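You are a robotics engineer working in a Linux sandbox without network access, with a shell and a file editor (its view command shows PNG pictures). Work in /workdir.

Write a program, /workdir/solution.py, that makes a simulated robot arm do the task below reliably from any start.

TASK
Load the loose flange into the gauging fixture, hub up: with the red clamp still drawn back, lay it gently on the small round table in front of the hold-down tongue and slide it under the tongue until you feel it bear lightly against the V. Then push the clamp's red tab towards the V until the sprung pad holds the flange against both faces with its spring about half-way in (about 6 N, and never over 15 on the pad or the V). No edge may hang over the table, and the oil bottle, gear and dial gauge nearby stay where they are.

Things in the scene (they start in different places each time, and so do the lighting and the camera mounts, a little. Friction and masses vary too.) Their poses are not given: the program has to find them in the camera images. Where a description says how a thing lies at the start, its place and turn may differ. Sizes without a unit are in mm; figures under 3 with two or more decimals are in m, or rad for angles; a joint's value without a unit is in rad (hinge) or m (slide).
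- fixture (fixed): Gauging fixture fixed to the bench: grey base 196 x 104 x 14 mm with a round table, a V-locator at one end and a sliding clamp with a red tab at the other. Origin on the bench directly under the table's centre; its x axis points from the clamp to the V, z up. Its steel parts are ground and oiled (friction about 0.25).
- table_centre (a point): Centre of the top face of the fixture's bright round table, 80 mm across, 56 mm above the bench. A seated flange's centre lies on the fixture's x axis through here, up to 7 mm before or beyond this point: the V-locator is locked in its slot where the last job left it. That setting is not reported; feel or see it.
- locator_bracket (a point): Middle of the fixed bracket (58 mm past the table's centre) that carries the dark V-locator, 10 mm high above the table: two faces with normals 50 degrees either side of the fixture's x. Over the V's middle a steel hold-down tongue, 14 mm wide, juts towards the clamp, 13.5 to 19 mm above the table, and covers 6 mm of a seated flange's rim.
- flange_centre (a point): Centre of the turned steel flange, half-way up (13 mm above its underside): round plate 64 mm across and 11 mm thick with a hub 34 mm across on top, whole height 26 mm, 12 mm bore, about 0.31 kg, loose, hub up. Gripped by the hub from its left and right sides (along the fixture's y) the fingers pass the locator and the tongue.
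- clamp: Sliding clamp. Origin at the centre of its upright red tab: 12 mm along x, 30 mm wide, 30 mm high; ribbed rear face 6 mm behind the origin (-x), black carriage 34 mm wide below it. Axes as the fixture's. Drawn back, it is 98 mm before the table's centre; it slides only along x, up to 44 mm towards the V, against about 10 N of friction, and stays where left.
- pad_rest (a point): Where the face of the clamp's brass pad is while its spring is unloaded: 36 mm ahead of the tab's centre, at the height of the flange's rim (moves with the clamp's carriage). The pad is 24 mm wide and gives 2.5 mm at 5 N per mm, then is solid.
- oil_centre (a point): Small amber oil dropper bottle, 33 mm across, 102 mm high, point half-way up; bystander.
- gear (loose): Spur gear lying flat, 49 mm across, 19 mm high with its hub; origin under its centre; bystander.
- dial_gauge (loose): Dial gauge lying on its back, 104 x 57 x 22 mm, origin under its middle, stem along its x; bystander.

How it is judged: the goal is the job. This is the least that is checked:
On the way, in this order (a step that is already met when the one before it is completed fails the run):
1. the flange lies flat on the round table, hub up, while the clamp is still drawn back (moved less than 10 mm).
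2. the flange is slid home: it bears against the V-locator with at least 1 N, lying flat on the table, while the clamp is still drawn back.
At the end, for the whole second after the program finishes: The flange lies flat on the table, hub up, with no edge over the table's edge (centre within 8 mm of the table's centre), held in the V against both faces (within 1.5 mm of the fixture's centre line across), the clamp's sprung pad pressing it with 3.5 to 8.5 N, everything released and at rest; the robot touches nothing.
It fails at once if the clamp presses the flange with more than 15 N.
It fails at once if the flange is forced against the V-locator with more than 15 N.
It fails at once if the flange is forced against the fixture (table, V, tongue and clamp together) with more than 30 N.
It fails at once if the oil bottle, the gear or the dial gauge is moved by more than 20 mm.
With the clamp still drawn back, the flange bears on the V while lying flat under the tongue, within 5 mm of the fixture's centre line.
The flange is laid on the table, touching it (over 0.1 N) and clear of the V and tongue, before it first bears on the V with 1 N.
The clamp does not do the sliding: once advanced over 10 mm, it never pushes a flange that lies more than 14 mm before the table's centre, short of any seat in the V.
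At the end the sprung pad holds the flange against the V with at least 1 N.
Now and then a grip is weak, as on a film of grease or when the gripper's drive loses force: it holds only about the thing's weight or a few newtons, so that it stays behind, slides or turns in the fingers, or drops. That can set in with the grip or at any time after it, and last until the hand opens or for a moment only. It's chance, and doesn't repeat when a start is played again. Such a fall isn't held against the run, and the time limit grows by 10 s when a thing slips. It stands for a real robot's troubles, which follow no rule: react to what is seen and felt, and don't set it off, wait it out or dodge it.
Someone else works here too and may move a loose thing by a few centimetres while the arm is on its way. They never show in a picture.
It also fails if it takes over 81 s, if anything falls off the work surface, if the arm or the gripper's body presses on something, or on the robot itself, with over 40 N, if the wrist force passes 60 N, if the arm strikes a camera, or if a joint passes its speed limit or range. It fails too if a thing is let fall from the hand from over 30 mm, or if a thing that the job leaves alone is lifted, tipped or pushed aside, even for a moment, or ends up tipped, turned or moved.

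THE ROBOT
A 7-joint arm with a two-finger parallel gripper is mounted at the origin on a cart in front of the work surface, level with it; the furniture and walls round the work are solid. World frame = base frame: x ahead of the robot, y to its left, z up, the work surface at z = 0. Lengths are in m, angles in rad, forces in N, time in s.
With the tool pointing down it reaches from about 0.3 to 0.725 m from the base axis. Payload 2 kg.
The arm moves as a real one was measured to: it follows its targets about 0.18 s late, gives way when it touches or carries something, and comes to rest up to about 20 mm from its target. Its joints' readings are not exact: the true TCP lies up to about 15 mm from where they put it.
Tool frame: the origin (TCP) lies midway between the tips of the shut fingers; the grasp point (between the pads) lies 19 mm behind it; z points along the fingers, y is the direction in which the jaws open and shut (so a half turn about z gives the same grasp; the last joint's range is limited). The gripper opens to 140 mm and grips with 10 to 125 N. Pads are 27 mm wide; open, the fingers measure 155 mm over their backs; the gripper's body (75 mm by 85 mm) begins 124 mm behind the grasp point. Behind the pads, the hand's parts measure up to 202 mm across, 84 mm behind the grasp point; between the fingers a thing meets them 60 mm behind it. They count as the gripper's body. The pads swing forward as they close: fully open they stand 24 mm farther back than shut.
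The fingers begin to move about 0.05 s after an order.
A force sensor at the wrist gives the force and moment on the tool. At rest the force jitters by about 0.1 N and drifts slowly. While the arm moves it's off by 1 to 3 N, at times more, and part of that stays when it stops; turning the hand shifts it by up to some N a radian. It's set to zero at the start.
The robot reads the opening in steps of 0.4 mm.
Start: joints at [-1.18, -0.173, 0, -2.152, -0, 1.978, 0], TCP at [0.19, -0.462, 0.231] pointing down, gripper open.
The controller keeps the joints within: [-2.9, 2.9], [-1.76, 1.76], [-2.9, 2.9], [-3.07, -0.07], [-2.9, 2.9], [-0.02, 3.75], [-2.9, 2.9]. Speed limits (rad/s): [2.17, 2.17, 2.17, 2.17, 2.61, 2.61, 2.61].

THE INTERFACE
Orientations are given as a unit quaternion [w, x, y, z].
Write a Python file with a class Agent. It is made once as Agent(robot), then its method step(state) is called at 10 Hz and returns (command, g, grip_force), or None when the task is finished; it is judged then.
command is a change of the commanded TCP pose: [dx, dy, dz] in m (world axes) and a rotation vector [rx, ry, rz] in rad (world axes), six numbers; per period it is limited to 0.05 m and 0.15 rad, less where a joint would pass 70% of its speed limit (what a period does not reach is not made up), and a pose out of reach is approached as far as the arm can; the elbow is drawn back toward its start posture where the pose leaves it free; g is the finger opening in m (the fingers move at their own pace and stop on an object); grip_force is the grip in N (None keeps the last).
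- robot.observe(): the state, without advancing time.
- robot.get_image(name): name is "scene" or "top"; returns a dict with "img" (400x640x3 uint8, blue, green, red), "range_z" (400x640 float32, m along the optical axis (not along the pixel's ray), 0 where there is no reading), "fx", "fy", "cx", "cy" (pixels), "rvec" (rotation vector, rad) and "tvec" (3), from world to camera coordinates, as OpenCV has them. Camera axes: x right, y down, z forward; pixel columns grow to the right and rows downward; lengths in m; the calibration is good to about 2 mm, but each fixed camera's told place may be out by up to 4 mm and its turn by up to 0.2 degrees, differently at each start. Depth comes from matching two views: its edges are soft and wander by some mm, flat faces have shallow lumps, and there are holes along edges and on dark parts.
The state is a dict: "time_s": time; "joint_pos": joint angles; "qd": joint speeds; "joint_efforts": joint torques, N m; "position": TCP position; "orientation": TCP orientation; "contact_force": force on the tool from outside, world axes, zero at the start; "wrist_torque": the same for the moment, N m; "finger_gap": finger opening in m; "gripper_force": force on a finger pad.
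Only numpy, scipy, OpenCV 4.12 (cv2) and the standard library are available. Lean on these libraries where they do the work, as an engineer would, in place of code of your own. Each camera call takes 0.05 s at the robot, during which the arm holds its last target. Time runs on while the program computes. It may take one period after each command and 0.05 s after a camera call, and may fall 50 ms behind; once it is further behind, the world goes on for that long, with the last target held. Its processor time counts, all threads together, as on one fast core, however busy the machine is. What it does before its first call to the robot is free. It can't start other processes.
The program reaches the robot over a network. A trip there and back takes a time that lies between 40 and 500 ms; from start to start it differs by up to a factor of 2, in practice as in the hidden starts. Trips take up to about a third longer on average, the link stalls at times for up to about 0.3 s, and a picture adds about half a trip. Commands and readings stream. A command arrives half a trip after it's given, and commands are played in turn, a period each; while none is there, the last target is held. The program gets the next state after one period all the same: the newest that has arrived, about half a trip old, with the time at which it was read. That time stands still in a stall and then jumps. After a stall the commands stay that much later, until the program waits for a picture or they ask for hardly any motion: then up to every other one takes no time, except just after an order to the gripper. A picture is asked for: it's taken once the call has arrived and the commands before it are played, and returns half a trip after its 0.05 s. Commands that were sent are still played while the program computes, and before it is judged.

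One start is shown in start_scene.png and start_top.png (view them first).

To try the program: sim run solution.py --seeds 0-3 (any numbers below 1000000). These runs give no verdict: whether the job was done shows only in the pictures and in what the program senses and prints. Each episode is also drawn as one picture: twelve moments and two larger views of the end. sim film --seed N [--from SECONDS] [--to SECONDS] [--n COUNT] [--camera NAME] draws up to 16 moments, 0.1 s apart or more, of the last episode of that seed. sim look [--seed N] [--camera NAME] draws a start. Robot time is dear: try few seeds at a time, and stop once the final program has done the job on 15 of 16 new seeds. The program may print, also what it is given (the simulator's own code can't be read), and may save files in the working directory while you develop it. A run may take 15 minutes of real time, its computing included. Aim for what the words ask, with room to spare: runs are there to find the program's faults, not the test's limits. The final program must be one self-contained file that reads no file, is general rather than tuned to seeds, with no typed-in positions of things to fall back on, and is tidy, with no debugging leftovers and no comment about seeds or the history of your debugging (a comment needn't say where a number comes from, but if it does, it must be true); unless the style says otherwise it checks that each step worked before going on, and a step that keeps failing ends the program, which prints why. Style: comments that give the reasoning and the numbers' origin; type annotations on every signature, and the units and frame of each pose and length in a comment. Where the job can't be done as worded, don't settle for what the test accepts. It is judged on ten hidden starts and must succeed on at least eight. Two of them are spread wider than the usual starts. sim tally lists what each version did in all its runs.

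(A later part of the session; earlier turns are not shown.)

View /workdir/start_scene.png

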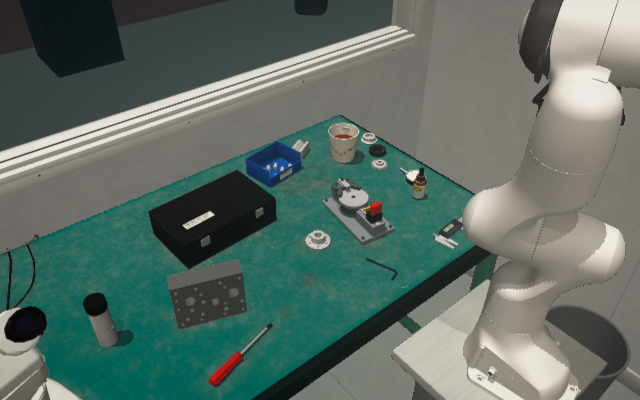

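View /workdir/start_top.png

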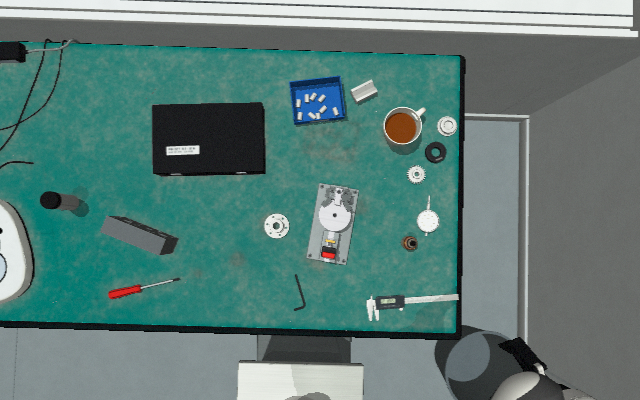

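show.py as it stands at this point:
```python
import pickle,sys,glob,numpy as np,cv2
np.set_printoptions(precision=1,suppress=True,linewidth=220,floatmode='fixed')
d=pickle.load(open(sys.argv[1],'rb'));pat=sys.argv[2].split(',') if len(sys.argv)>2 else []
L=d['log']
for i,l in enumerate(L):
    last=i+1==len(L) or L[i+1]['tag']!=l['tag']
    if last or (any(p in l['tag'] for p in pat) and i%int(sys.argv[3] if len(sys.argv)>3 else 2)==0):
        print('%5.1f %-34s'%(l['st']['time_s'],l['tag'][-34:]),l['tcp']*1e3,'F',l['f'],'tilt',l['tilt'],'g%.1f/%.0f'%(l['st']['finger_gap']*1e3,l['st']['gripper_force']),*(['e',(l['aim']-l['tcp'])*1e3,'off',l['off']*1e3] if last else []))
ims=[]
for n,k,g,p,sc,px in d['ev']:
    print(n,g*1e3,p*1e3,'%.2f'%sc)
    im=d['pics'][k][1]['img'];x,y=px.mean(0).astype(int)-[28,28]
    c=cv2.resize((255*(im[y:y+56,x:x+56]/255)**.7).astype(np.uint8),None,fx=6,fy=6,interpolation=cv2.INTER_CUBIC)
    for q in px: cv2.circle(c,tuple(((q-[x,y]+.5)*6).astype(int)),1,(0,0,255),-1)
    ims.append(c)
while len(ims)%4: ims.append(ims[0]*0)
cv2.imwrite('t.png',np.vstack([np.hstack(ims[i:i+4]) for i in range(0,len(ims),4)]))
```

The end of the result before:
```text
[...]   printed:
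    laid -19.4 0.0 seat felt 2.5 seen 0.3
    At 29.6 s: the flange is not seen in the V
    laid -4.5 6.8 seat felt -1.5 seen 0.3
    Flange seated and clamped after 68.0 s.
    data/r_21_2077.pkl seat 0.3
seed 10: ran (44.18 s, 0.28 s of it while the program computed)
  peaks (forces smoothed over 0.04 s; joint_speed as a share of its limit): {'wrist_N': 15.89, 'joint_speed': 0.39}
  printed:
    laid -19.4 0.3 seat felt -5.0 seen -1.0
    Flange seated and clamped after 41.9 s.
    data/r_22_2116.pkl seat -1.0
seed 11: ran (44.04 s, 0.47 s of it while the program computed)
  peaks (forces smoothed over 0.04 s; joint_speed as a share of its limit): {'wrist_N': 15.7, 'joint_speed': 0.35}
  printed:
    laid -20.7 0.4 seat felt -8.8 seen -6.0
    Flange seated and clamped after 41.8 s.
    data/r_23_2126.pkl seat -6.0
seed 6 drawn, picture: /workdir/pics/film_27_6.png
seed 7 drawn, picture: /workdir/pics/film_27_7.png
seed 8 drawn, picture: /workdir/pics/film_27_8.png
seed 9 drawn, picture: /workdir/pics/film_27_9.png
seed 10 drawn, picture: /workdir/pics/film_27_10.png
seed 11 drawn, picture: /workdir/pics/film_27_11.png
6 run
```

```bash
cd /workdir; python3 sum.py 19 20 21 22 23 24 | grep -v straddle; python3 show.py data/r_21_* slide_home,let_go 2 | sed -n '/lay_down.touch/,/clamp/p'; python3 show.py data/r_24_* slide_home 3 | sed -n '/lay_down.touch/,/clamp/p'; python3 off5.py 19 20 21 22 23 24 | grep -E "scene"
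```

```text
== 19 seat 5.0 T 43.5
 fits [('locate', 0.89), ('find_f', 0.71), ('find_f', 0.38), ('locate', 0.82)]
  lay_down/touch_down t 18.8 [-15.5  -0.2  69.5] xrange [-16.0 -13.4] Fend [-0.5 -0.2  2.0] max [1.0 0.2 4.3] off [-3.5  5.0 -2.3] tilt [-0.1  0.2 -0.0]
  slide_home t 25.3 [ 4.7  0.7 69.0] xrange [-14.1   4.7] Fend [-4.3  0.5  3.0] max [4.6 0.5 3.0] off [-3.5  5.0 -2.3] tilt [ 0.1 -0.0  0.1]
  tab at -117.7 plateau 10.0(sd 0.15) early 9.8 pad 6.0 knee->end 2.12 s_from_travel 7.9 z 81.3 F [-15.4  -0.3  -1.9] end [-84.0  -1.7 138.0] [-0.1 -0.8  0.0]
== 20 seat -4.2 T 42.7
 fits [('locate', 0.73), ('find_f', 0.5), ('find_f', 0.25), ('locate', 0.71)]
  lay_down/touch_down t 19.6 [-22.0   0.9  68.5] xrange [-23.5 -19.6] Fend [-0.4  0.0  1.8] max [0.9 0.2 3.3] off [-4.5  6.0 -3.2] tilt [ 0.5  0.1 -0.2]
  slide_home t 24.9 [-6.1  0.3 68.9] xrange [-20.0  -6.1] Fend [-3.9 -0.3  2.8] max [4.3 0.5 3.0] off [-4.5  6.0 -3.2] tilt [ 0.2 -0.2  0.1]
  tab at -118.2 plateau 9.5(sd 0.19) early 9.5 pad 5.7 knee->end 1.81 s_from_travel -1.3 z 82.4 F [-15.0  -0.2  -0.6] end [-94.0  -1.2 139.4] [-0.1 -1.0  0.0]
== 21 seat 0.3 T 68.0
 fits [('locate', 0.93), ('find_f', 0.77), ('find_f', 0.51), ('locate', 0.69), ('find_f', 0.64), ('locate', 0.9)]
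  lay_down/touch_down t 21.6 [-19.9   0.0  71.4] xrange [-23.0 -18.8] Fend [-0.5  0.2  1.7] max [0.9 0.4 2.6] off [ 6.5  0.0 -0.5] tilt [ 0.0 -0.0  0.1]
  slide_home t 28.1 [ 4.9 -0.7 71.3] xrange [-17.1   4.9] Fend [-4.3 -1.0  2.0] max [4.4 1.0 2.2] off [ 6.5  0.0 -0.5] tilt [ 0.1  0.3 -0.1]
  slide_home t 48.8 [-2.2 -1.9 69.5] xrange [-5.7 -2.2] Fend [-4.5  0.8  2.2] max [4.7 1.0 2.4] off [ 0.5  8.5 -2.3] tilt [-0.3  0.2 -0.3]
  tab at -118.7 plateau 12.1(sd 1.30) early 10.2 pad 6.6 knee->end 5.42 s_from_travel 2.0 z 83.0 F [-18.3  -2.7  -0.4] end [-87.5  -2.7 140.1] [-0.3 -0.9 -0.1]
== 22 seat -1.0 T 41.9
 fits [('locate', 0.72), ('find_f', 0.53), ('find_f', 0.3), ('locate', 0.8)]
  lay_down/touch_down t 19.1 [-19.9   0.2  68.6] xrange [-20.5 -17.8] Fend [-0.8 -0.3  1.6] max [1.1 0.4 3.0] off [-6.3  6.8 -2.8] tilt [-0.2  0.1 -0.1]
  slide_home t 24.5 [-2.8  0.2 69.2] xrange [-17.3  -2.8] Fend [-4.0 -0.0  3.0] max [4.4 0.2 3.1] off [-6.3  6.8 -2.8] tilt [ 0.0 -0.1 -0.0]
  tab at -118.0 plateau 10.2(sd 0.11) early 10.4 pad 5.8 knee->end 2.03 s_from_travel 1.1 z 81.1 F [-15.6   1.9  -1.6] end [-91.4   3.7 137.8] [ 0.6 -1.0  0.0]
== 23 seat -6.0 T 41.8
 fits [('locate', 0.79), ('find_f', 0.71), ('find_f', 0.32), ('locate', 0.76)]
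  lay_down/touch_down t 19.9 [-20.3   0.3  67.2] xrange [-24.5 -20.3] Fend [-0.2 -0.1  1.9] max [0.5 0.2 3.6] off [-11.0   2.5  -4.6] tilt [0.2 0.1 0.1]
  slide_home t 25.0 [-6.5 -0.6 67.3] xrange [-18.5  -6.5] Fend [-4.2 -0.5  2.1] max [4.3 0.7 2.1] off [-11.0   2.5  -4.6] tilt [0.1 0.0 0.1]
  tab at -116.9 plateau 10.0(sd 0.13) early 9.8 pad 5.8 knee->end 1.85 s_from_travel -4.0 z 83.3 F [-15.4   1.5   0.5] end [-95.7   2.6 140.8] [ 0.4 -1.0  0.0]
== 24 seat 4.2 T 79.7
 fits [('locate', 0.66), ('find_f', 0.54), ('find_f', 0.35), ('locate', 0.65), ('find_f', 0.66), ('find_f', 0.38), ('locate', 0.7), ('find_f', 0.66), ('locate', 0.83)]
  lay_down/touch_down t 36.1 [-16.7  -0.2  69.5] xrange [-18.0 -15.4] Fend [0.2 0.5 0.1] max [0.5 0.7 2.0] off [-6.0  5.3 -1.7] tilt [-0.5  0.2 -0.0]
  slide_home t 42.0 [11.8 -0.7 69.2] xrange [-15.0  11.8] Fend [-1.1  0.1  2.0] max [1.3 0.4 2.4] off [-6.0  5.3 -1.7] tilt [-0.2 -1.1  0.0]
  slide_home t 61.6 [ 4.8  1.0 69.0] xrange [3.8 4.8] Fend [-4.4  1.3  2.5] max [4.8 1.3 2.5] off [-5.3  6.5 -1.9] tilt [-0.0  0.1 -0.0]
  tab at -117.5 plateau 10.2(sd 0.17) early 10.3 pad 5.4 knee->end 1.77 s_from_travel 7.1 z 81.7 F [-15.5  -1.3  -1.7] end [-85.1  -3.7 138.3] [-0.5 -0.9 -0.1]
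 21.6 lay_down/touch_down                [-19.9   0.0  71.4] F [-0.5  0.2  1.7] tilt [ 0.0 -0.0  0.1] g30.8/39 e [-0.2 -0.0 23.2] off [ 6.5  0.0 -0.5]
 21.9 lay_down/pause                     [-19.6   0.1  71.5] F [-0.7  0.4  2.3] tilt [ 0.0 -0.1  0.0] g30.8/40 e [-0.2  0.0  0.0] off [ 6.5  0.0 -0.5]
 22.2 lay_down/open_fingers/pause        [-19.6   0.1  71.4] F [-0.8  0.3  2.5] tilt [ 0.0 -0.1  0.0] g30.8/40 e [-0.2  0.0  0.1] off [ 6.5  0.0 -0.5]
 22.6 lay_down/pause                     [-17.3  -0.2  71.7] F [0.1 0.1 2.9] tilt [-0.0 -0.5  0.0] g44.1/0 e [-2.4  0.3 -0.2] off [ 6.5  0.0 -0.5]
 22.8 home/slide_home/close_on_hub/pause [-17.3  -0.2  71.7] F [-0.0  0.1  0.1] tilt [-0.0 -0.5  0.0] g44.1/0
 23.0 home/slide_home/close_on_hub/pause [-17.3  -0.2  71.7] F [ 0.2  0.1 -0.1] tilt [ 0.0 -0.5  0.0] g39.0/0
 23.2 home/slide_home/close_on_hub/pause [-17.1   0.1  71.8] F [-0.7 -0.0  1.4] tilt [ 0.0 -0.5  0.1] g32.4/16
 23.3 home/slide_home/close_on_hub/pause [-17.1   0.1  71.8] F [-0.6  0.2  1.0] tilt [ 0.0 -0.5  0.0] g32.4/16 e [-2.7  0.0 -0.4] off [ 6.5  0.0 -0.5]
 23.4 slide_home/slide_home              [-17.0   0.0  71.9] F [-0.6  0.2  1.1] tilt [ 0.0 -0.5  0.0] g32.4/16
 23.6 slide_home/slide_home              [-17.0   0.1  71.9] F [-0.5  0.1  1.0] tilt [ 0.0 -0.5  0.0] g32.4/16
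 23.8 slide_home/slide_home              [-17.0   0.1  71.9] F [-0.5  0.1  1.0] tilt [ 0.0 -0.5  0.1] g32.4/16
 24.0 slide_home/slide_home              [-17.0   0.1  71.9] F [-0.7 -0.2  1.0] tilt [ 0.0 -0.5  0.0] g32.4/16
 24.2 slide_home/slide_home              [-17.0   0.1  71.9] F [-0.8 -0.3  0.8] tilt [ 0.0 -0.5  0.0] g32.4/16
 24.4 slide_home/slide_home              [-16.8   0.1  71.9] F [-1.4 -0.3  1.1] tilt [ 0.0 -0.5  0.0] g32.4/16
 24.6 slide_home/slide_home              [-15.6   0.2  71.9] F [-1.2 -0.4  1.2] tilt [ 0.0 -0.6 -0.0] g32.4/16
 24.8 slide_home/slide_home              [-13.4   0.2  71.9] F [-1.1  0.0  2.1] tilt [-0.0 -0.7 -0.0] g32.4/16
 25.0 slide_home/slide_home              [-11.1   0.2  71.9] F [-1.8  0.2  2.0] tilt [-0.0 -0.7 -0.0] g32.4/16
 25.2 slide_home/slide_home              [-8.8  0.1 72.0] F [-1.8  0.3  2.1] tilt [-0.0 -0.8 -0.0] g32.4/16
 25.4 slide_home/slide_home              [-6.7  0.0 72.0] F [-1.6  0.1  2.1] tilt [-0.0 -0.9 -0.0] g32.4/16
 25.6 slide_home/slide_home              [-4.1 -0.1 72.0] F [-1.7 -0.3  2.0] tilt [-0.1 -1.0 -0.0] g32.4/16
 25.8 slide_home/slide_home              [-1.6 -0.3 72.0] F [-1.3 -0.4  1.0] tilt [-0.1 -1.1 -0.0] g32.4/16
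 26.0 slide_home/slide_home              [ 0.9 -0.4 71.6] F [-1.2 -0.1  1.4] tilt [-0.1 -1.2 -0.0] g32.4/15
 26.2 slide_home/slide_home              [ 3.0 -0.4 71.4] F [-0.9  0.1  1.3] tilt [-0.1 -1.2 -0.0] g32.4/15
 26.4 slide_home/slide_home              [ 4.4 -0.5 71.4] F [-0.9  0.1  1.4] tilt [-0.1 -1.1 -0.0] g32.4/15
 26.6 slide_home/slide_home              [ 4.5 -0.5 71.3] F [-1.4 -0.1  1.3] tilt [-0.0 -0.9 -0.1] g32.4/15
 26.8 slide_home/slide_home              [ 4.6 -0.5 71.3] F [-2.1 -0.5  1.6] tilt [-0.0 -0.7 -0.1] g32.4/15
 27.0 slide_home/slide_home              [ 4.7 -0.5 71.3] F [-2.6 -0.5  1.9] tilt [ 0.0 -0.5 -0.1] g32.4/15
 27.2 slide_home/slide_home              [ 4.7 -0.5 71.3] F [-2.9 -0.9  2.2] tilt [ 0.0 -0.3 -0.1] g32.4/15
 27.4 slide_home/slide_home              [ 4.7 -0.6 71.3] F [-3.3 -0.7  2.4] tilt [ 0.1 -0.1 -0.1] g32.4/15
 27.6 slide_home/slide_home              [ 4.7 -0.6 71.3] F [-3.4 -0.8  2.4] tilt [ 0.1  0.0 -0.1] g32.4/15
 27.8 slide_home/slide_home              [ 4.7 -0.6 71.3] F [-3.6 -0.7  2.1] tilt [ 0.1  0.2 -0.1] g32.4/15
 28.0 slide_home/slide_home              [ 4.8 -0.6 71.2] F [-3.9 -0.9  2.2] tilt [ 0.1  0.3 -0.1] g32.4/15
 28.1 slide_home/slide_home              [ 4.9 -0.7 71.3] F [-4.3 -1.0  2.0] tilt [ 0.1  0.3 -0.1] g32.4/15 e [-24.7   0.8   0.2] off [ 6.5  0.0 -0.5]
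 28.2 let_go/open_fingers/pause          [ 5.0 -0.8 71.3] F [-4.3 -0.9  2.1] tilt [ 0.1  0.4 -0.1] g32.4/15
 28.4 let_go/open_fingers/pause          [ 5.3 -1.1 71.3] F [-3.7 -0.7  2.1] tilt [ 0.2  0.4 -0.2] g32.4/15
 28.5 let_go/open_fingers/pause          [ 5.3 -1.0 71.2] F [-0.4  0.0  0.6] tilt [ 0.2  0.4 -0.1] g46.4/0 e [-25.1   1.1   0.3] off [ 6.5  0.0 -0.5]
 28.6 let_go/pause                       [ 5.4 -0.5 71.2] F [-0.2  0.2 -0.0] tilt [ 0.2  0.4 -0.1] g49.9/0
 28.7 let_go/pause                       [ 5.5 -0.2 71.2] F [0.0 0.1 0.1] tilt [ 0.2  0.4 -0.1] g49.9/0 e [-25.3   0.3   0.3] off [ 6.5  0.0 -0.5]
 28.8 let_go                             [ 5.5 -0.1 71.2] F [-0.1  0.1  0.1] tilt [ 0.2  0.4 -0.1] g49.9/0 e [0.0 0.0 0.0] off [ 6.5  0.0 -0.5]
 29.0 let_go/glide                       [ 5.5 -0.1 71.2] F [-0.2  0.0 -0.1] tilt [ 0.2  0.4 -0.1] g49.9/0
 29.2 let_go/glide                       [ 5.5 -0.2 71.2] F [-0.2  0.0 -0.0] tilt [ 0.2  0.4 -0.1] g49.9/0
 29.4 let_go/glide                       [ 6.2 -0.2 72.9] F [-0.1 -0.2 -0.6] tilt [ 0.2  0.2 -0.1] g49.9/0
 29.5 let_go/glide                       [ 7.9 -0.5 78.2] F [ 0.1 -0.6 -0.8] tilt [ 0.1 -0.1 -0.1] g49.9/0 e [-2.4  0.3 53.8] off [ 6.5  0.0 -0.5]
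 29.6 let_go/open_fingers/pause          [ 8.8 -0.5 90.1] F [ 0.0 -1.1  0.1] tilt [ 0.1 -0.2 -0.1] g49.9/0 e [-3.3  0.3 41.9] off [ 6.5  0.0 -0.5]
 30.2 let_go/pause                       [  9.0  -0.1 129.9] F [ 0.0 -0.1  0.2] tilt [ 0.1 -0.7 -0.0] g49.9/0 e [-3.5 -0.0  2.1] off [ 6.5  0.0 -0.5]
 30.3 let_go                             [  9.0  -0.1 129.9] F [0.1 0.0 0.0] tilt [ 0.1 -0.7 -0.0] g49.9/0 e [0.0 0.0 0.0] off [ 6.5  0.0 -0.5]
 30.4 let_go/glide                       [  9.0  -0.1 129.9] F [ 0.0 -0.0  0.2] tilt [ 0.1 -0.7 -0.0] g49.9/0
 30.6 let_go/glide                       [  8.9  -0.1 129.9] F [0.2 0.1 0.2] tilt [ 0.1 -0.7 -0.0] g49.9/0
 30.8 let_go/glide                       [  7.7  -0.4 128.9] F [0.2 0.0 0.3] tilt [ 0.1 -0.5 -0.1] g49.9/0
 30.9 let_go/glide                       [  7.4  -0.4 128.7] F [0.1 0.1 0.6] tilt [ 0.1 -0.5 -0.1] g49.9/0 e [1.6 0.3 3.3] off [ 6.5  0.0 -0.5]
 33.5 glide                              [-401.9 -337.7  228.0] F [-1.2 -0.9 -0.1] tilt [ 0.4 -1.2 -1.7] g49.9/0 e [-55.4 -56.7  -0.2] off [ 6.5  0.0 -0.5]
 33.8 pause                              [-463.1 -383.7  230.2] F [-1.0 -0.5  1.4] tilt [-0.3 -0.2 -1.4] g49.9/0 e [  5.8 -10.6  -2.4] off [ 6.5  0.0 -0.5]
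 37.0 resume_on_table/approach/glide     [-28.9   6.5 133.8] F [ 0.0 -0.0  0.4] tilt [1.5 0.5 0.9] g49.9/0 e [ 24.4   0.3 -27.8] off [ 6.5  0.0 -0.5]
 37.6 ume_on_table/approach/settle/pause [-21.8  12.0 108.3] F [ 0.1 -0.1 -0.1] tilt [1.6 0.7 1.0] g49.9/0 e [17.3 -5.3 -2.3] off [ 6.5  0.0 -0.5]
 38.5 resume_on_table/approach/settle    [-14.1   9.1 109.9] F [-0.1 -0.3  0.3] tilt [1.1 0.3 0.9] g49.9/0 e [ 9.6 -2.3 -3.9] off [ 6.5  0.0 -0.5]
 38.8 ume_on_table/approach/settle/pause [ -5.7   7.9 109.2] F [0.2 0.3 0.3] tilt [1.1 0.0 0.8] g49.9/0 e [ 1.2 -1.2 -3.2] off [ 6.5  0.0 -0.5]
 40.1 resume_on_table/straddle/glide     [ -6.4  13.5 105.0] F [-0.2  0.2  0.6] tilt [0.9 0.0 0.5] g49.9/0 e [ -1.1  -6.8 -15.0] off [ 0.5  8.5 -2.3]
 41.0 ume_on_table/straddle/settle/pause [-6.7  6.0 90.6] F [-0.1 -0.1  0.1] tilt [ 0.7  0.5 -0.1] g49.9/0 e [-0.8  0.7 -0.6] off [ 0.5  8.5 -2.3]
 43.6 esume_on_table/straddle/touch_down [-7.6  6.7 65.5] F [-0.7  0.3  1.7] tilt [0.1 0.1 0.1] g49.9/1 e [ 0.1  0.1 24.5] off [ 0.5  8.5 -2.3]
 43.7 resume_on_table/straddle           [-7.6  6.7 65.5] F [-0.8  0.2  2.1] tilt [0.1 0.1 0.1] g49.9/1 e [0.0 0.0 0.0] off [ 0.5  8.5 -2.3]
 44.5 resume_on_table/pause              [-7.6  6.6 65.6] F [-0.1  0.1  0.6] tilt [0.0 0.1 0.1] g49.9/0 e [-0.1  0.1 -0.1] off [ 0.5  8.5 -2.3]
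 44.7 home/slide_home/close_on_hub/pause [-7.6  6.6 65.6] F [ 0.2  0.1 -0.0] tilt [0.0 0.1 0.1] g49.9/0
 44.9 home/slide_home/close_on_hub/pause [-7.3  4.4 66.5] F [ 0.2 -0.7  0.1] tilt [-0.1  0.0  0.1] g44.9/0
 45.1 home/slide_home/close_on_hub/pause [-5.5  5.6 69.0] F [0.1 0.3 0.2] tilt [-0.2 -0.2  0.2] g35.1/0
 45.3 home/slide_home/close_on_hub/pause [-5.2  6.0 69.3] F [0.1 0.0 0.2] tilt [-0.2 -0.3  0.3] g32.4/15
 45.4 home/slide_home/close_on_hub/pause [-5.2  6.1 69.3] F [0.3 0.1 0.2] tilt [-0.2 -0.3  0.3] g32.4/15 e [-2.4  0.5 -3.8] off [ 0.5  8.5 -2.3]
 45.5 slide_home/slide_home              [-5.2  6.1 69.3] F [0.2 0.1 0.2] tilt [-0.2 -0.3  0.3] g32.4/15
 45.7 slide_home/slide_home              [-5.2  6.1 69.3] F [0.3 0.1 0.2] tilt [-0.2 -0.3  0.3] g32.4/15
 45.9 slide_home/slide_home              [-5.2  6.1 69.3] F [0.4 0.6 0.5] tilt [-0.2 -0.3  0.3] g32.4/15
 46.1 slide_home/slide_home              [-5.2  5.8 69.3] F [0.0 1.1 0.7] tilt [-0.2 -0.3  0.2] g32.4/15
 46.3 slide_home/slide_home              [-5.4  4.7 69.3] F [0.1 1.8 1.0] tilt [-0.2 -0.3  0.1] g32.4/15
 46.5 slide_home/slide_home              [-5.6  3.2 69.3] F [0.1 1.4 0.5] tilt [-0.3 -0.3  0.0] g32.4/15
 46.7 slide_home/slide_home              [-5.6  1.7 69.4] F [-0.6  1.3  0.7] tilt [-0.3 -0.3 -0.1] g32.4/15
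 46.9 slide_home/slide_home              [-5.2  0.6 69.3] F [-1.1  1.2  0.9] tilt [-0.3 -0.3 -0.2] g32.4/15
 47.1 slide_home/slide_home              [-4.3 -0.4 69.4] F [-0.8  1.1  1.5] tilt [-0.3 -0.3 -0.3] g32.4/15
 47.3 slide_home/slide_home              [-3.4 -1.2 69.4] F [-1.1  0.8  2.0] tilt [-0.4 -0.4 -0.3] g32.4/15
 47.5 slide_home/slide_home              [-2.3 -1.7 69.4] F [-2.9  1.1  3.1] tilt [-0.4 -0.4 -0.4] g32.4/15
 47.7 slide_home/slide_home              [-2.3 -1.8 69.4] F [-3.0  1.1  3.2] tilt [-0.4 -0.4 -0.4] g32.4/15
 47.9 slide_home/slide_home              [-2.3 -1.8 69.4] F [-3.0  1.0  2.8] tilt [-0.4 -0.4 -0.4] g32.4/15
 48.1 slide_home/slide_home              [-2.4 -1.8 69.4] F [-3.2  1.0  2.6] tilt [-0.3 -0.2 -0.4] g32.4/15
 48.3 slide_home/slide_home              [-2.3 -1.8 69.4] F [-3.5  0.8  2.4] tilt [-0.3 -0.1 -0.3] g32.4/15
 48.5 slide_home/slide_home              [-2.3 -1.8 69.4] F [-3.8  0.6  2.6] tilt [-0.3  0.1 -0.3] g32.4/15
 48.7 slide_home/slide_home              [-2.2 -1.9 69.5] F [-4.1  0.9  2.3] tilt [-0.3  0.2 -0.3] g32.4/15
 48.8 slide_home/slide_home              [-2.2 -1.9 69.5] F [-4.5  0.8  2.2] tilt [-0.3  0.2 -0.3] g32.4/15 e [-5.5  8.5 -4.0] off [ 0.5  8.5 -2.3]
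 48.9 let_go/open_fingers/pause          [-2.2 -1.9 69.5] F [-4.5  1.0  2.2] tilt [-0.3  0.3 -0.3] g32.4/15
 49.1 let_go/open_fingers/pause          [-2.1 -1.9 69.4] F [-4.5  0.9  2.4] tilt [-0.2  0.4 -0.3] g32.4/15 e [-5.5  8.5 -4.0] off [ 0.5  8.5 -2.3]
 49.3 let_go/pause                       [-2.0 -1.9 69.3] F [-0.1 -0.2 -0.7] tilt [-0.2  0.4 -0.1] g49.9/0 e [-5.6  8.6 -3.9] off [ 0.5  8.5 -2.3]
 49.4 let_go                             [-2.0 -2.0 69.4] F [-0.2 -0.2 -0.8] tilt [-0.2  0.4 -0.1] g49.9/0 e [0.0 0.0 0.0] off [ 0.5  8.5 -2.3]
 49.5 let_go/glide                       [-2.0 -2.0 69.4] F [-0.2 -0.1 -0.8] tilt [-0.2  0.4 -0.1] g49.9/0
 49.7 let_go/glide                       [-2.0 -2.0 69.4] F [-0.3 -0.1 -0.7] tilt [-0.2  0.4 -0.1] g49.9/0
 49.9 let_go/glide                       [-2.1 -2.8 69.4] F [-0.4 -0.1 -1.0] tilt [-0.3  0.4 -0.1] g49.9/0
 50.1 let_go/glide                       [ 1.5 -3.7 77.7] F [-0.3 -0.6 -1.9] tilt [-0.4 -0.3 -0.1] g49.9/0 e [-3.5  1.7 54.3] off [ 0.5  8.5 -2.3]
 51.5 clamp/glide                        [-57.1  -4.1 125.9] F [ 0.3  0.2 -0.7] tilt [-0.3  1.3 -0.0] g0.0/0 e [-72.4   4.1   6.1] off [ 0.5  8.5 -2.3]
 36.1 lay_down/touch_down                [-16.7  -0.2  69.5] F [0.2 0.5 0.1] tilt [-0.5  0.2 -0.0] g30.8/41 e [-1.0  0.2 21.9] off [-6.0  5.3 -1.7]
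 36.4 lay_down/pause                     [-16.6  -0.2  69.0] F [-0.2  0.4  1.7] tilt [-0.4  0.1 -0.0] g30.8/41 e [-0.4  0.0 -0.0] off [-6.0  5.3 -1.7]
 36.7 lay_down/open_fingers/pause        [-16.4  -0.2  69.0] F [-0.4  0.3  1.9] tilt [-0.4  0.1 -0.0] g30.8/41 e [-0.6  0.0 -0.0] off [-6.0  5.3 -1.7]
 37.1 lay_down/pause                     [-15.2  -0.2  69.3] F [-0.1  0.2  2.9] tilt [-0.4 -0.2 -0.0] g44.1/0 e [-1.8 -0.0 -0.2] off [-6.0  5.3 -1.7]
 37.3 home/slide_home/close_on_hub/pause [-15.2  -0.1  69.2] F [-0.1 -0.0 -0.2] tilt [-0.4 -0.2 -0.0] g44.1/0
 37.6 home/slide_home/close_on_hub/pause [-15.1  -0.1  69.3] F [-0.0 -0.2 -0.4] tilt [-0.3 -0.2 -0.0] g33.9/0
 37.8 home/slide_home/close_on_hub/pause [-14.9  -0.1  69.4] F [-0.2  0.2 -0.2] tilt [-0.3 -0.2 -0.0] g32.4/15 e [-2.1 -0.1 -0.4] off [-6.0  5.3 -1.7]
 37.9 slide_home/slide_home              [-14.9  -0.1  69.4] F [-0.3  0.1 -0.4] tilt [-0.3 -0.2 -0.0] g32.4/15
 38.2 slide_home/slide_home              [-15.0  -0.1  69.4] F [-0.1  0.1 -0.9] tilt [-0.3 -0.2 -0.0] g32.8/11
 38.5 slide_home/slide_home              [-14.9  -0.1  69.4] F [-0.2  0.1 -0.8] tilt [-0.3 -0.2 -0.0] g32.8/11
 38.8 slide_home/slide_home              [-14.9  -0.0  69.4] F [-0.4  0.0  0.3] tilt [-0.3 -0.2  0.0] g32.8/11
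 39.1 slide_home/slide_home              [-14.8  -0.1  69.3] F [-0.8 -0.2  1.0] tilt [-0.3 -0.2  0.0] g32.8/11
 39.4 slide_home/slide_home              [-12.8   0.2  69.0] F [-0.7 -0.1  0.9] tilt [-0.2 -0.2  0.0] g32.8/11
 39.7 slide_home/slide_home              [-9.6  0.3 69.0] F [-1.2  0.0  1.2] tilt [-0.2 -0.4  0.0] g32.8/10
 40.0 slide_home/slide_home              [-6.3  0.2 69.1] F [-0.4 -0.0  1.2] tilt [-0.2 -0.5  0.0] g32.8/11
 40.3 slide_home/slide_home              [-4.6  0.1 69.0] F [-0.7 -0.1  1.5] tilt [-0.2 -0.5 -0.0] g32.4/11
 40.6 slide_home/slide_home              [-1.8 -0.1 69.1] F [-1.1 -0.1  1.7] tilt [-0.2 -0.6 -0.0] g32.4/11
 40.9 slide_home/slide_home              [ 1.6 -0.3 69.1] F [-0.8 -0.1  1.9] tilt [-0.2 -0.8 -0.0] g32.4/11
 41.2 slide_home/slide_home              [ 5.0 -0.5 69.1] F [-1.3  0.3  2.0] tilt [-0.2 -0.9 -0.0] g32.4/11
 41.5 slide_home/slide_home              [ 7.9 -0.6 69.1] F [-0.9  0.2  1.8] tilt [-0.2 -1.0  0.0] g32.4/11
 41.8 slide_home/slide_home              [10.5 -0.7 69.2] F [-1.1  0.4  2.1] tilt [-0.2 -1.1  0.0] g32.4/11
 42.0 slide_home/slide_home              [11.8 -0.7 69.2] F [-1.1  0.1  2.0] tilt [-0.2 -1.1  0.0] g32.4/11 e [-28.8   0.6  -0.2] off [-6.0  5.3 -1.7]
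 42.5 let_go/open_fingers/pause          [14.4 -0.7 69.1] F [ 0.0 -0.3  0.1] tilt [-0.2 -0.8  0.1] g40.6/0 e [-31.4   0.6  -0.1] off [-6.0  5.3 -1.7]
 42.7 let_go/pause                       [15.5 -0.1 67.6] F [ 0.9 -0.2  0.2] tilt [-0.1 -0.7  0.1] g49.9/0 e [-32.5  -0.0   1.4] off [-6.0  5.3 -1.7]
 42.8 let_go                             [15.9 -0.1 67.5] F [0.3 0.3 0.2] tilt [-0.1 -0.7  0.1] g49.9/0 e [0.0 0.0 0.0] off [-6.0  5.3 -1.7]
 43.5 let_go/glide                       [14.8 -0.2 72.0] F [ 0.1  0.1 -2.0] tilt [-0.1 -0.4  0.0] g49.9/0 e [ 1.1  0.1 60.0] off [-6.0  5.3 -1.7]
 46.0 glide                              [-338.0 -341.2  224.0] F [-0.3 -1.0 -0.3] tilt [ 1.0 -1.5 -0.7] g49.9/0 e [-75.4 -79.7   3.7] off [-6.0  5.3 -1.7]
 46.3 pause                              [-406.8 -401.3  226.9] F [-1.2 -1.0 -0.3] tilt [ 0.1 -0.6 -0.4] g49.9/0 e [ -6.7 -19.7   0.9] off [-6.0  5.3 -1.7]
 49.6 resume_on_table/approach/glide     [-11.2   6.2 123.1] F [ 0.7  0.2 -1.1] tilt [1.9 0.7 1.1] g49.9/0 e [ 15.2  -6.2 -17.1] off [-6.0  5.3 -1.7]
 50.2 ume_on_table/approach/settle/pause [ -6.8   8.2 105.3] F [ 0.3 -0.2 -0.4] tilt [2.0 0.9 1.0] g49.9/0 e [10.8 -8.2  0.7] off [-6.0  5.3 -1.7]
 50.9 resume_on_table/approach/settle    [ -4.7   5.7 106.0] F [ 0.2 -0.4 -0.3] tilt [1.7 0.7 0.9] g49.9/0 e [ 8.7 -5.7 -0.0] off [-6.0  5.3 -1.7]
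 51.2 ume_on_table/approach/settle/pause [ -0.1   2.4 106.3] F [ 0.4 -0.0 -0.6] tilt [1.5 0.5 0.8] g49.9/0 e [ 4.1 -2.4 -0.3] off [-6.0  5.3 -1.7]
 52.4 resume_on_table/straddle/glide     [  4.2   1.5 104.1] F [ 0.3  0.6 -0.2] tilt [1.3 0.5 0.7] g49.9/0 e [ -3.2  -1.5 -14.1] off [-5.3  6.5 -1.9]
 53.0 ume_on_table/straddle/settle/pause [ 5.6 -0.8 90.8] F [ 0.9  0.1 -0.4] tilt [1.3 0.6 0.4] g49.9/0 e [-4.6  0.8 -0.8] off [-5.3  6.5 -1.9]
 54.2 resume_on_table/straddle/settle    [ 4.2  0.4 86.9] F [ 0.4 -0.1 -0.2] tilt [1.1 0.6 0.5] g49.9/0 e [-3.2 -0.4  3.1] off [-5.3  6.5 -1.9]
 54.5 ume_on_table/straddle/settle/pause [ 3.2  0.4 85.8] F [ 0.7 -0.0 -0.5] tilt [0.9 0.6 0.4] g49.9/0 e [-2.2 -0.4  4.2] off [-5.3  6.5 -1.9]
 57.1 esume_on_table/straddle/touch_down [-0.0  0.1 65.9] F [-0.1 -0.3  0.4] tilt [ 0.1 -0.0  0.1] g49.9/0 e [ 1.0 -0.1 24.1] off [-5.3  6.5 -1.9]
 57.2 resume_on_table/straddle           [ 0.1  0.1 65.7] F [-0.8 -0.1  2.4] tilt [ 0.1 -0.0  0.1] g49.9/1 e [0.0 0.0 0.0] off [-5.3  6.5 -1.9]
 58.0 resume_on_table/pause              [ 2.0 -0.1 67.0] F [-0.4 -0.3  0.1] tilt [ 0.0 -0.2  0.0] g49.9/0 e [-1.9  0.2 -1.3] off [-5.3  6.5 -1.9]
 58.1 home/slide_home/close_on_hub/pause [ 2.0 -0.1 67.0] F [ 0.0 -0.1  0.1] tilt [ 0.0 -0.2  0.0] g49.9/0
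 58.4 home/slide_home/close_on_hub/pause [ 2.0 -0.2 67.0] F [-0.1  0.0  0.1] tilt [ 0.0 -0.2  0.0] g44.9/0
 58.7 home/slide_home/close_on_hub/pause [ 3.9  1.3 68.9] F [-1.2  0.2  1.5] tilt [-0.1 -0.4  0.2] g32.4/19
 58.9 home/slide_home/close_on_hub/pause [ 3.9  0.9 68.9] F [ 0.1  0.8 -0.5] tilt [-0.1 -0.4  0.2] g32.4/18 e [-3.8 -0.8 -3.2] off [-5.3  6.5 -1.9]
 59.0 slide_home/slide_home              [ 3.9  0.9 68.9] F [ 0.3  0.7 -0.6] tilt [-0.1 -0.4  0.2] g32.4/18
 59.3 slide_home/slide_home              [ 3.8  0.9 68.9] F [ 0.2  0.8 -0.6] tilt [-0.1 -0.4  0.1] g32.4/18
 59.6 slide_home/slide_home              [ 3.8  0.9 68.8] F [ 0.1  0.9 -0.6] tilt [-0.1 -0.4  0.2] g32.4/18
 59.9 slide_home/slide_home              [ 3.9  0.9 68.9] F [-0.1  0.9  0.2] tilt [-0.1 -0.4  0.2] g32.4/18
 60.2 slide_home/slide_home              [ 3.9  0.9 68.8] F [-0.8  1.0  1.2] tilt [-0.1 -0.4  0.2] g32.4/18
 60.5 slide_home/slide_home              [ 4.1  0.7 68.9] F [-2.0  1.4  2.3] tilt [-0.1 -0.4  0.1] g32.4/18
 60.8 slide_home/slide_home              [ 4.2  0.8 68.9] F [-3.2  1.6  2.8] tilt [-0.1 -0.4  0.1] g32.4/18
 61.1 slide_home/slide_home              [ 4.3  0.8 68.9] F [-3.5  1.5  2.7] tilt [-0.1 -0.3  0.1] g32.4/18
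 61.4 slide_home/slide_home              [ 4.6  0.9 68.9] F [-4.1  1.5  2.7] tilt [-0.1 -0.1 -0.0] g32.4/18
 61.6 slide_home/slide_home              [ 4.8  1.0 69.0] F [-4.4  1.3  2.5] tilt [-0.0  0.1 -0.0] g32.4/18 e [-4.7 -0.9 -3.3] off [-5.3  6.5 -1.9]
 62.0 let_go/open_fingers/pause          [ 5.0  0.8 69.1] F [-0.3  0.4 -0.2] tilt [-0.0  0.2 -0.1] g46.4/0 e [-4.9 -0.6 -3.5] off [-5.3  6.5 -1.9]
 62.2 let_go/pause                       [ 5.1 -0.3 69.3] F [ 0.1 -0.1  0.0] tilt [-0.1  0.2 -0.2] g49.9/0 e [-5.0  0.5 -3.6] off [-5.3  6.5 -1.9]
 62.3 let_go                             [ 5.1 -0.4 69.3] F [ 0.2 -0.0 -0.2] tilt [-0.1  0.2 -0.2] g49.9/0 e [0.0 0.0 0.0] off [-5.3  6.5 -1.9]
 63.0 let_go/glide                       [ 8.2 -1.4 76.9] F [-0.1  0.3 -0.5] tilt [-0.1 -0.4 -0.2] g49.9/0 e [-3.1  1.0 55.1] off [-5.3  6.5 -1.9]
 64.4 clamp/glide                        [-50.2  -1.5 125.7] F [ 1.4 -0.0  0.2] tilt [-0.1  0.9 -1.0] g0.0/0 e [-79.3   1.5   6.3] off [-5.3  6.5 -1.9]
[gain 0.35]scene 5 [32. 32.] col [23.  27.3] 0.05[gain 0.33]scene 10 [32. 32.] col [34.5 22.5] 0.09[gain 0.87]scene 15 [ 0. -4.] col [  3.8 -10. ] 0.22[gain 0.57]scene 27 [10.  2.] col [7.5 0.5] 0.51[gain 0.65]scene 44 [8. 2.] col [3.8 2.3] 0.61[gain 0.57]scene 44 [6. 4.] col [7.5 0.5] 0.6
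[gain -0.32]scene 5 None [gain -0.32]scene 10 None [gain 0.81]scene 15 [-8. -4.] col [-14.   -8.2] 0.06[gain 0.60]scene 27 [-2.  2.] col [-5.5 -1.5] 0.11[gain 0.59]scene 43 [-2.  0.] col [-2.5 -0.8] 0.59[gain 0.55]scene 43 [-6.  0.] col [-2.5 -0.8] 0.58
[gain 0.84]scene 5 [ 24. -32.] col [ 31.5 -27. ] 0.02[gain 0.95]scene 10 [-28. -32.] col [-21.5 -35.2] 0.02[gain 0.84]scene 15 [ -4. -10.] col [ -7.5 -11.2] 0.32[gain 0.71]scene 30 [-6. 10.] col [-3.5  5. ] 0.64[gain 0.62]scene 35 [-4.  8.] col [-4.2  6.5] 0.64[gain 0.67]scene 40 [-2. 10.] col [-4.5  6.5] 0.57[gain 0.63]scene 50 [0. 0.] col [ 0.5 -2. ] 0.61[gain 0.69]scene 68 [4. 4.] col [ 2.5 -0.8] 0.56[gain 0.63]scene 69 [2. 4.] col [ 2.5 -0.8] 0.56
[gain 0.75]scene 5 [10. 32.] col [16.2 39.2] 0.07[gain 0.88]scene 10 [-16.  32.] col [-11.8  41.5] 0.06[gain 0.64]scene 15 [-14.   0.] col [-15.  -5.] 0.22[gain 0.63]scene 26 [-2.  4.] col [-1.2 -0.3] 0.41[gain 0.51]scene 42 [-8.  2.] col [ 0.5 -0.8] 0.46[gain 0.54]scene 43 [-8.  2.] col [ 0.5 -0.8] 0.46
[gain 0.84]scene 5 [-6. 32.] col [ 3.  33.2] 0.04[gain 0.94]scene 10 [-32.  32.] col [-29.5  39.8] 0.01[gain 0.80]scene 15 [-12.   4.] col [-13.8  -3.5] 0.17[gain 0.69]scene 27 [-4.  0.] col [-7.   0.8] 0.27[gain 0.70]scene 42 [-10.  -2.] col [-5.   0.8] 0.3[gain 0.76]scene 42 [-6.  0.] col [-4.2  2.3] 0.29
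[gain 0.83]scene 5 [ 6. 32.] col [-3.5 22.5] 0.0[gain 0.78]scene 10 [ 4. 28.] col [-1. 28.] 0.01[gain 0.35]scene 22 [32. 32.] col [23.5 27.5] 0.02[gain 0.76]scene 27 [ 8. 32.] col [ 3.  38.5] 0.01[gain 0.83]scene 32 [-10.  -8.] col [-10.  -14.8] 0.17[gain 0.48]scene 47 [4. 4.] col [ 4. -0.] 0.66[gain 0.52]scene 52 [6. 4.] col [ 2.5 -0.8] 0.28[gain 0.43]scene 63 [14.  2.] col [4.5 1. ] 0.36[gain 0.33]scene 80 [6. 6.] col [5.2 0.5] 0.59[gain 0.39]scene 80 [4. 4.] col [5.2 0.5] 0.6
```

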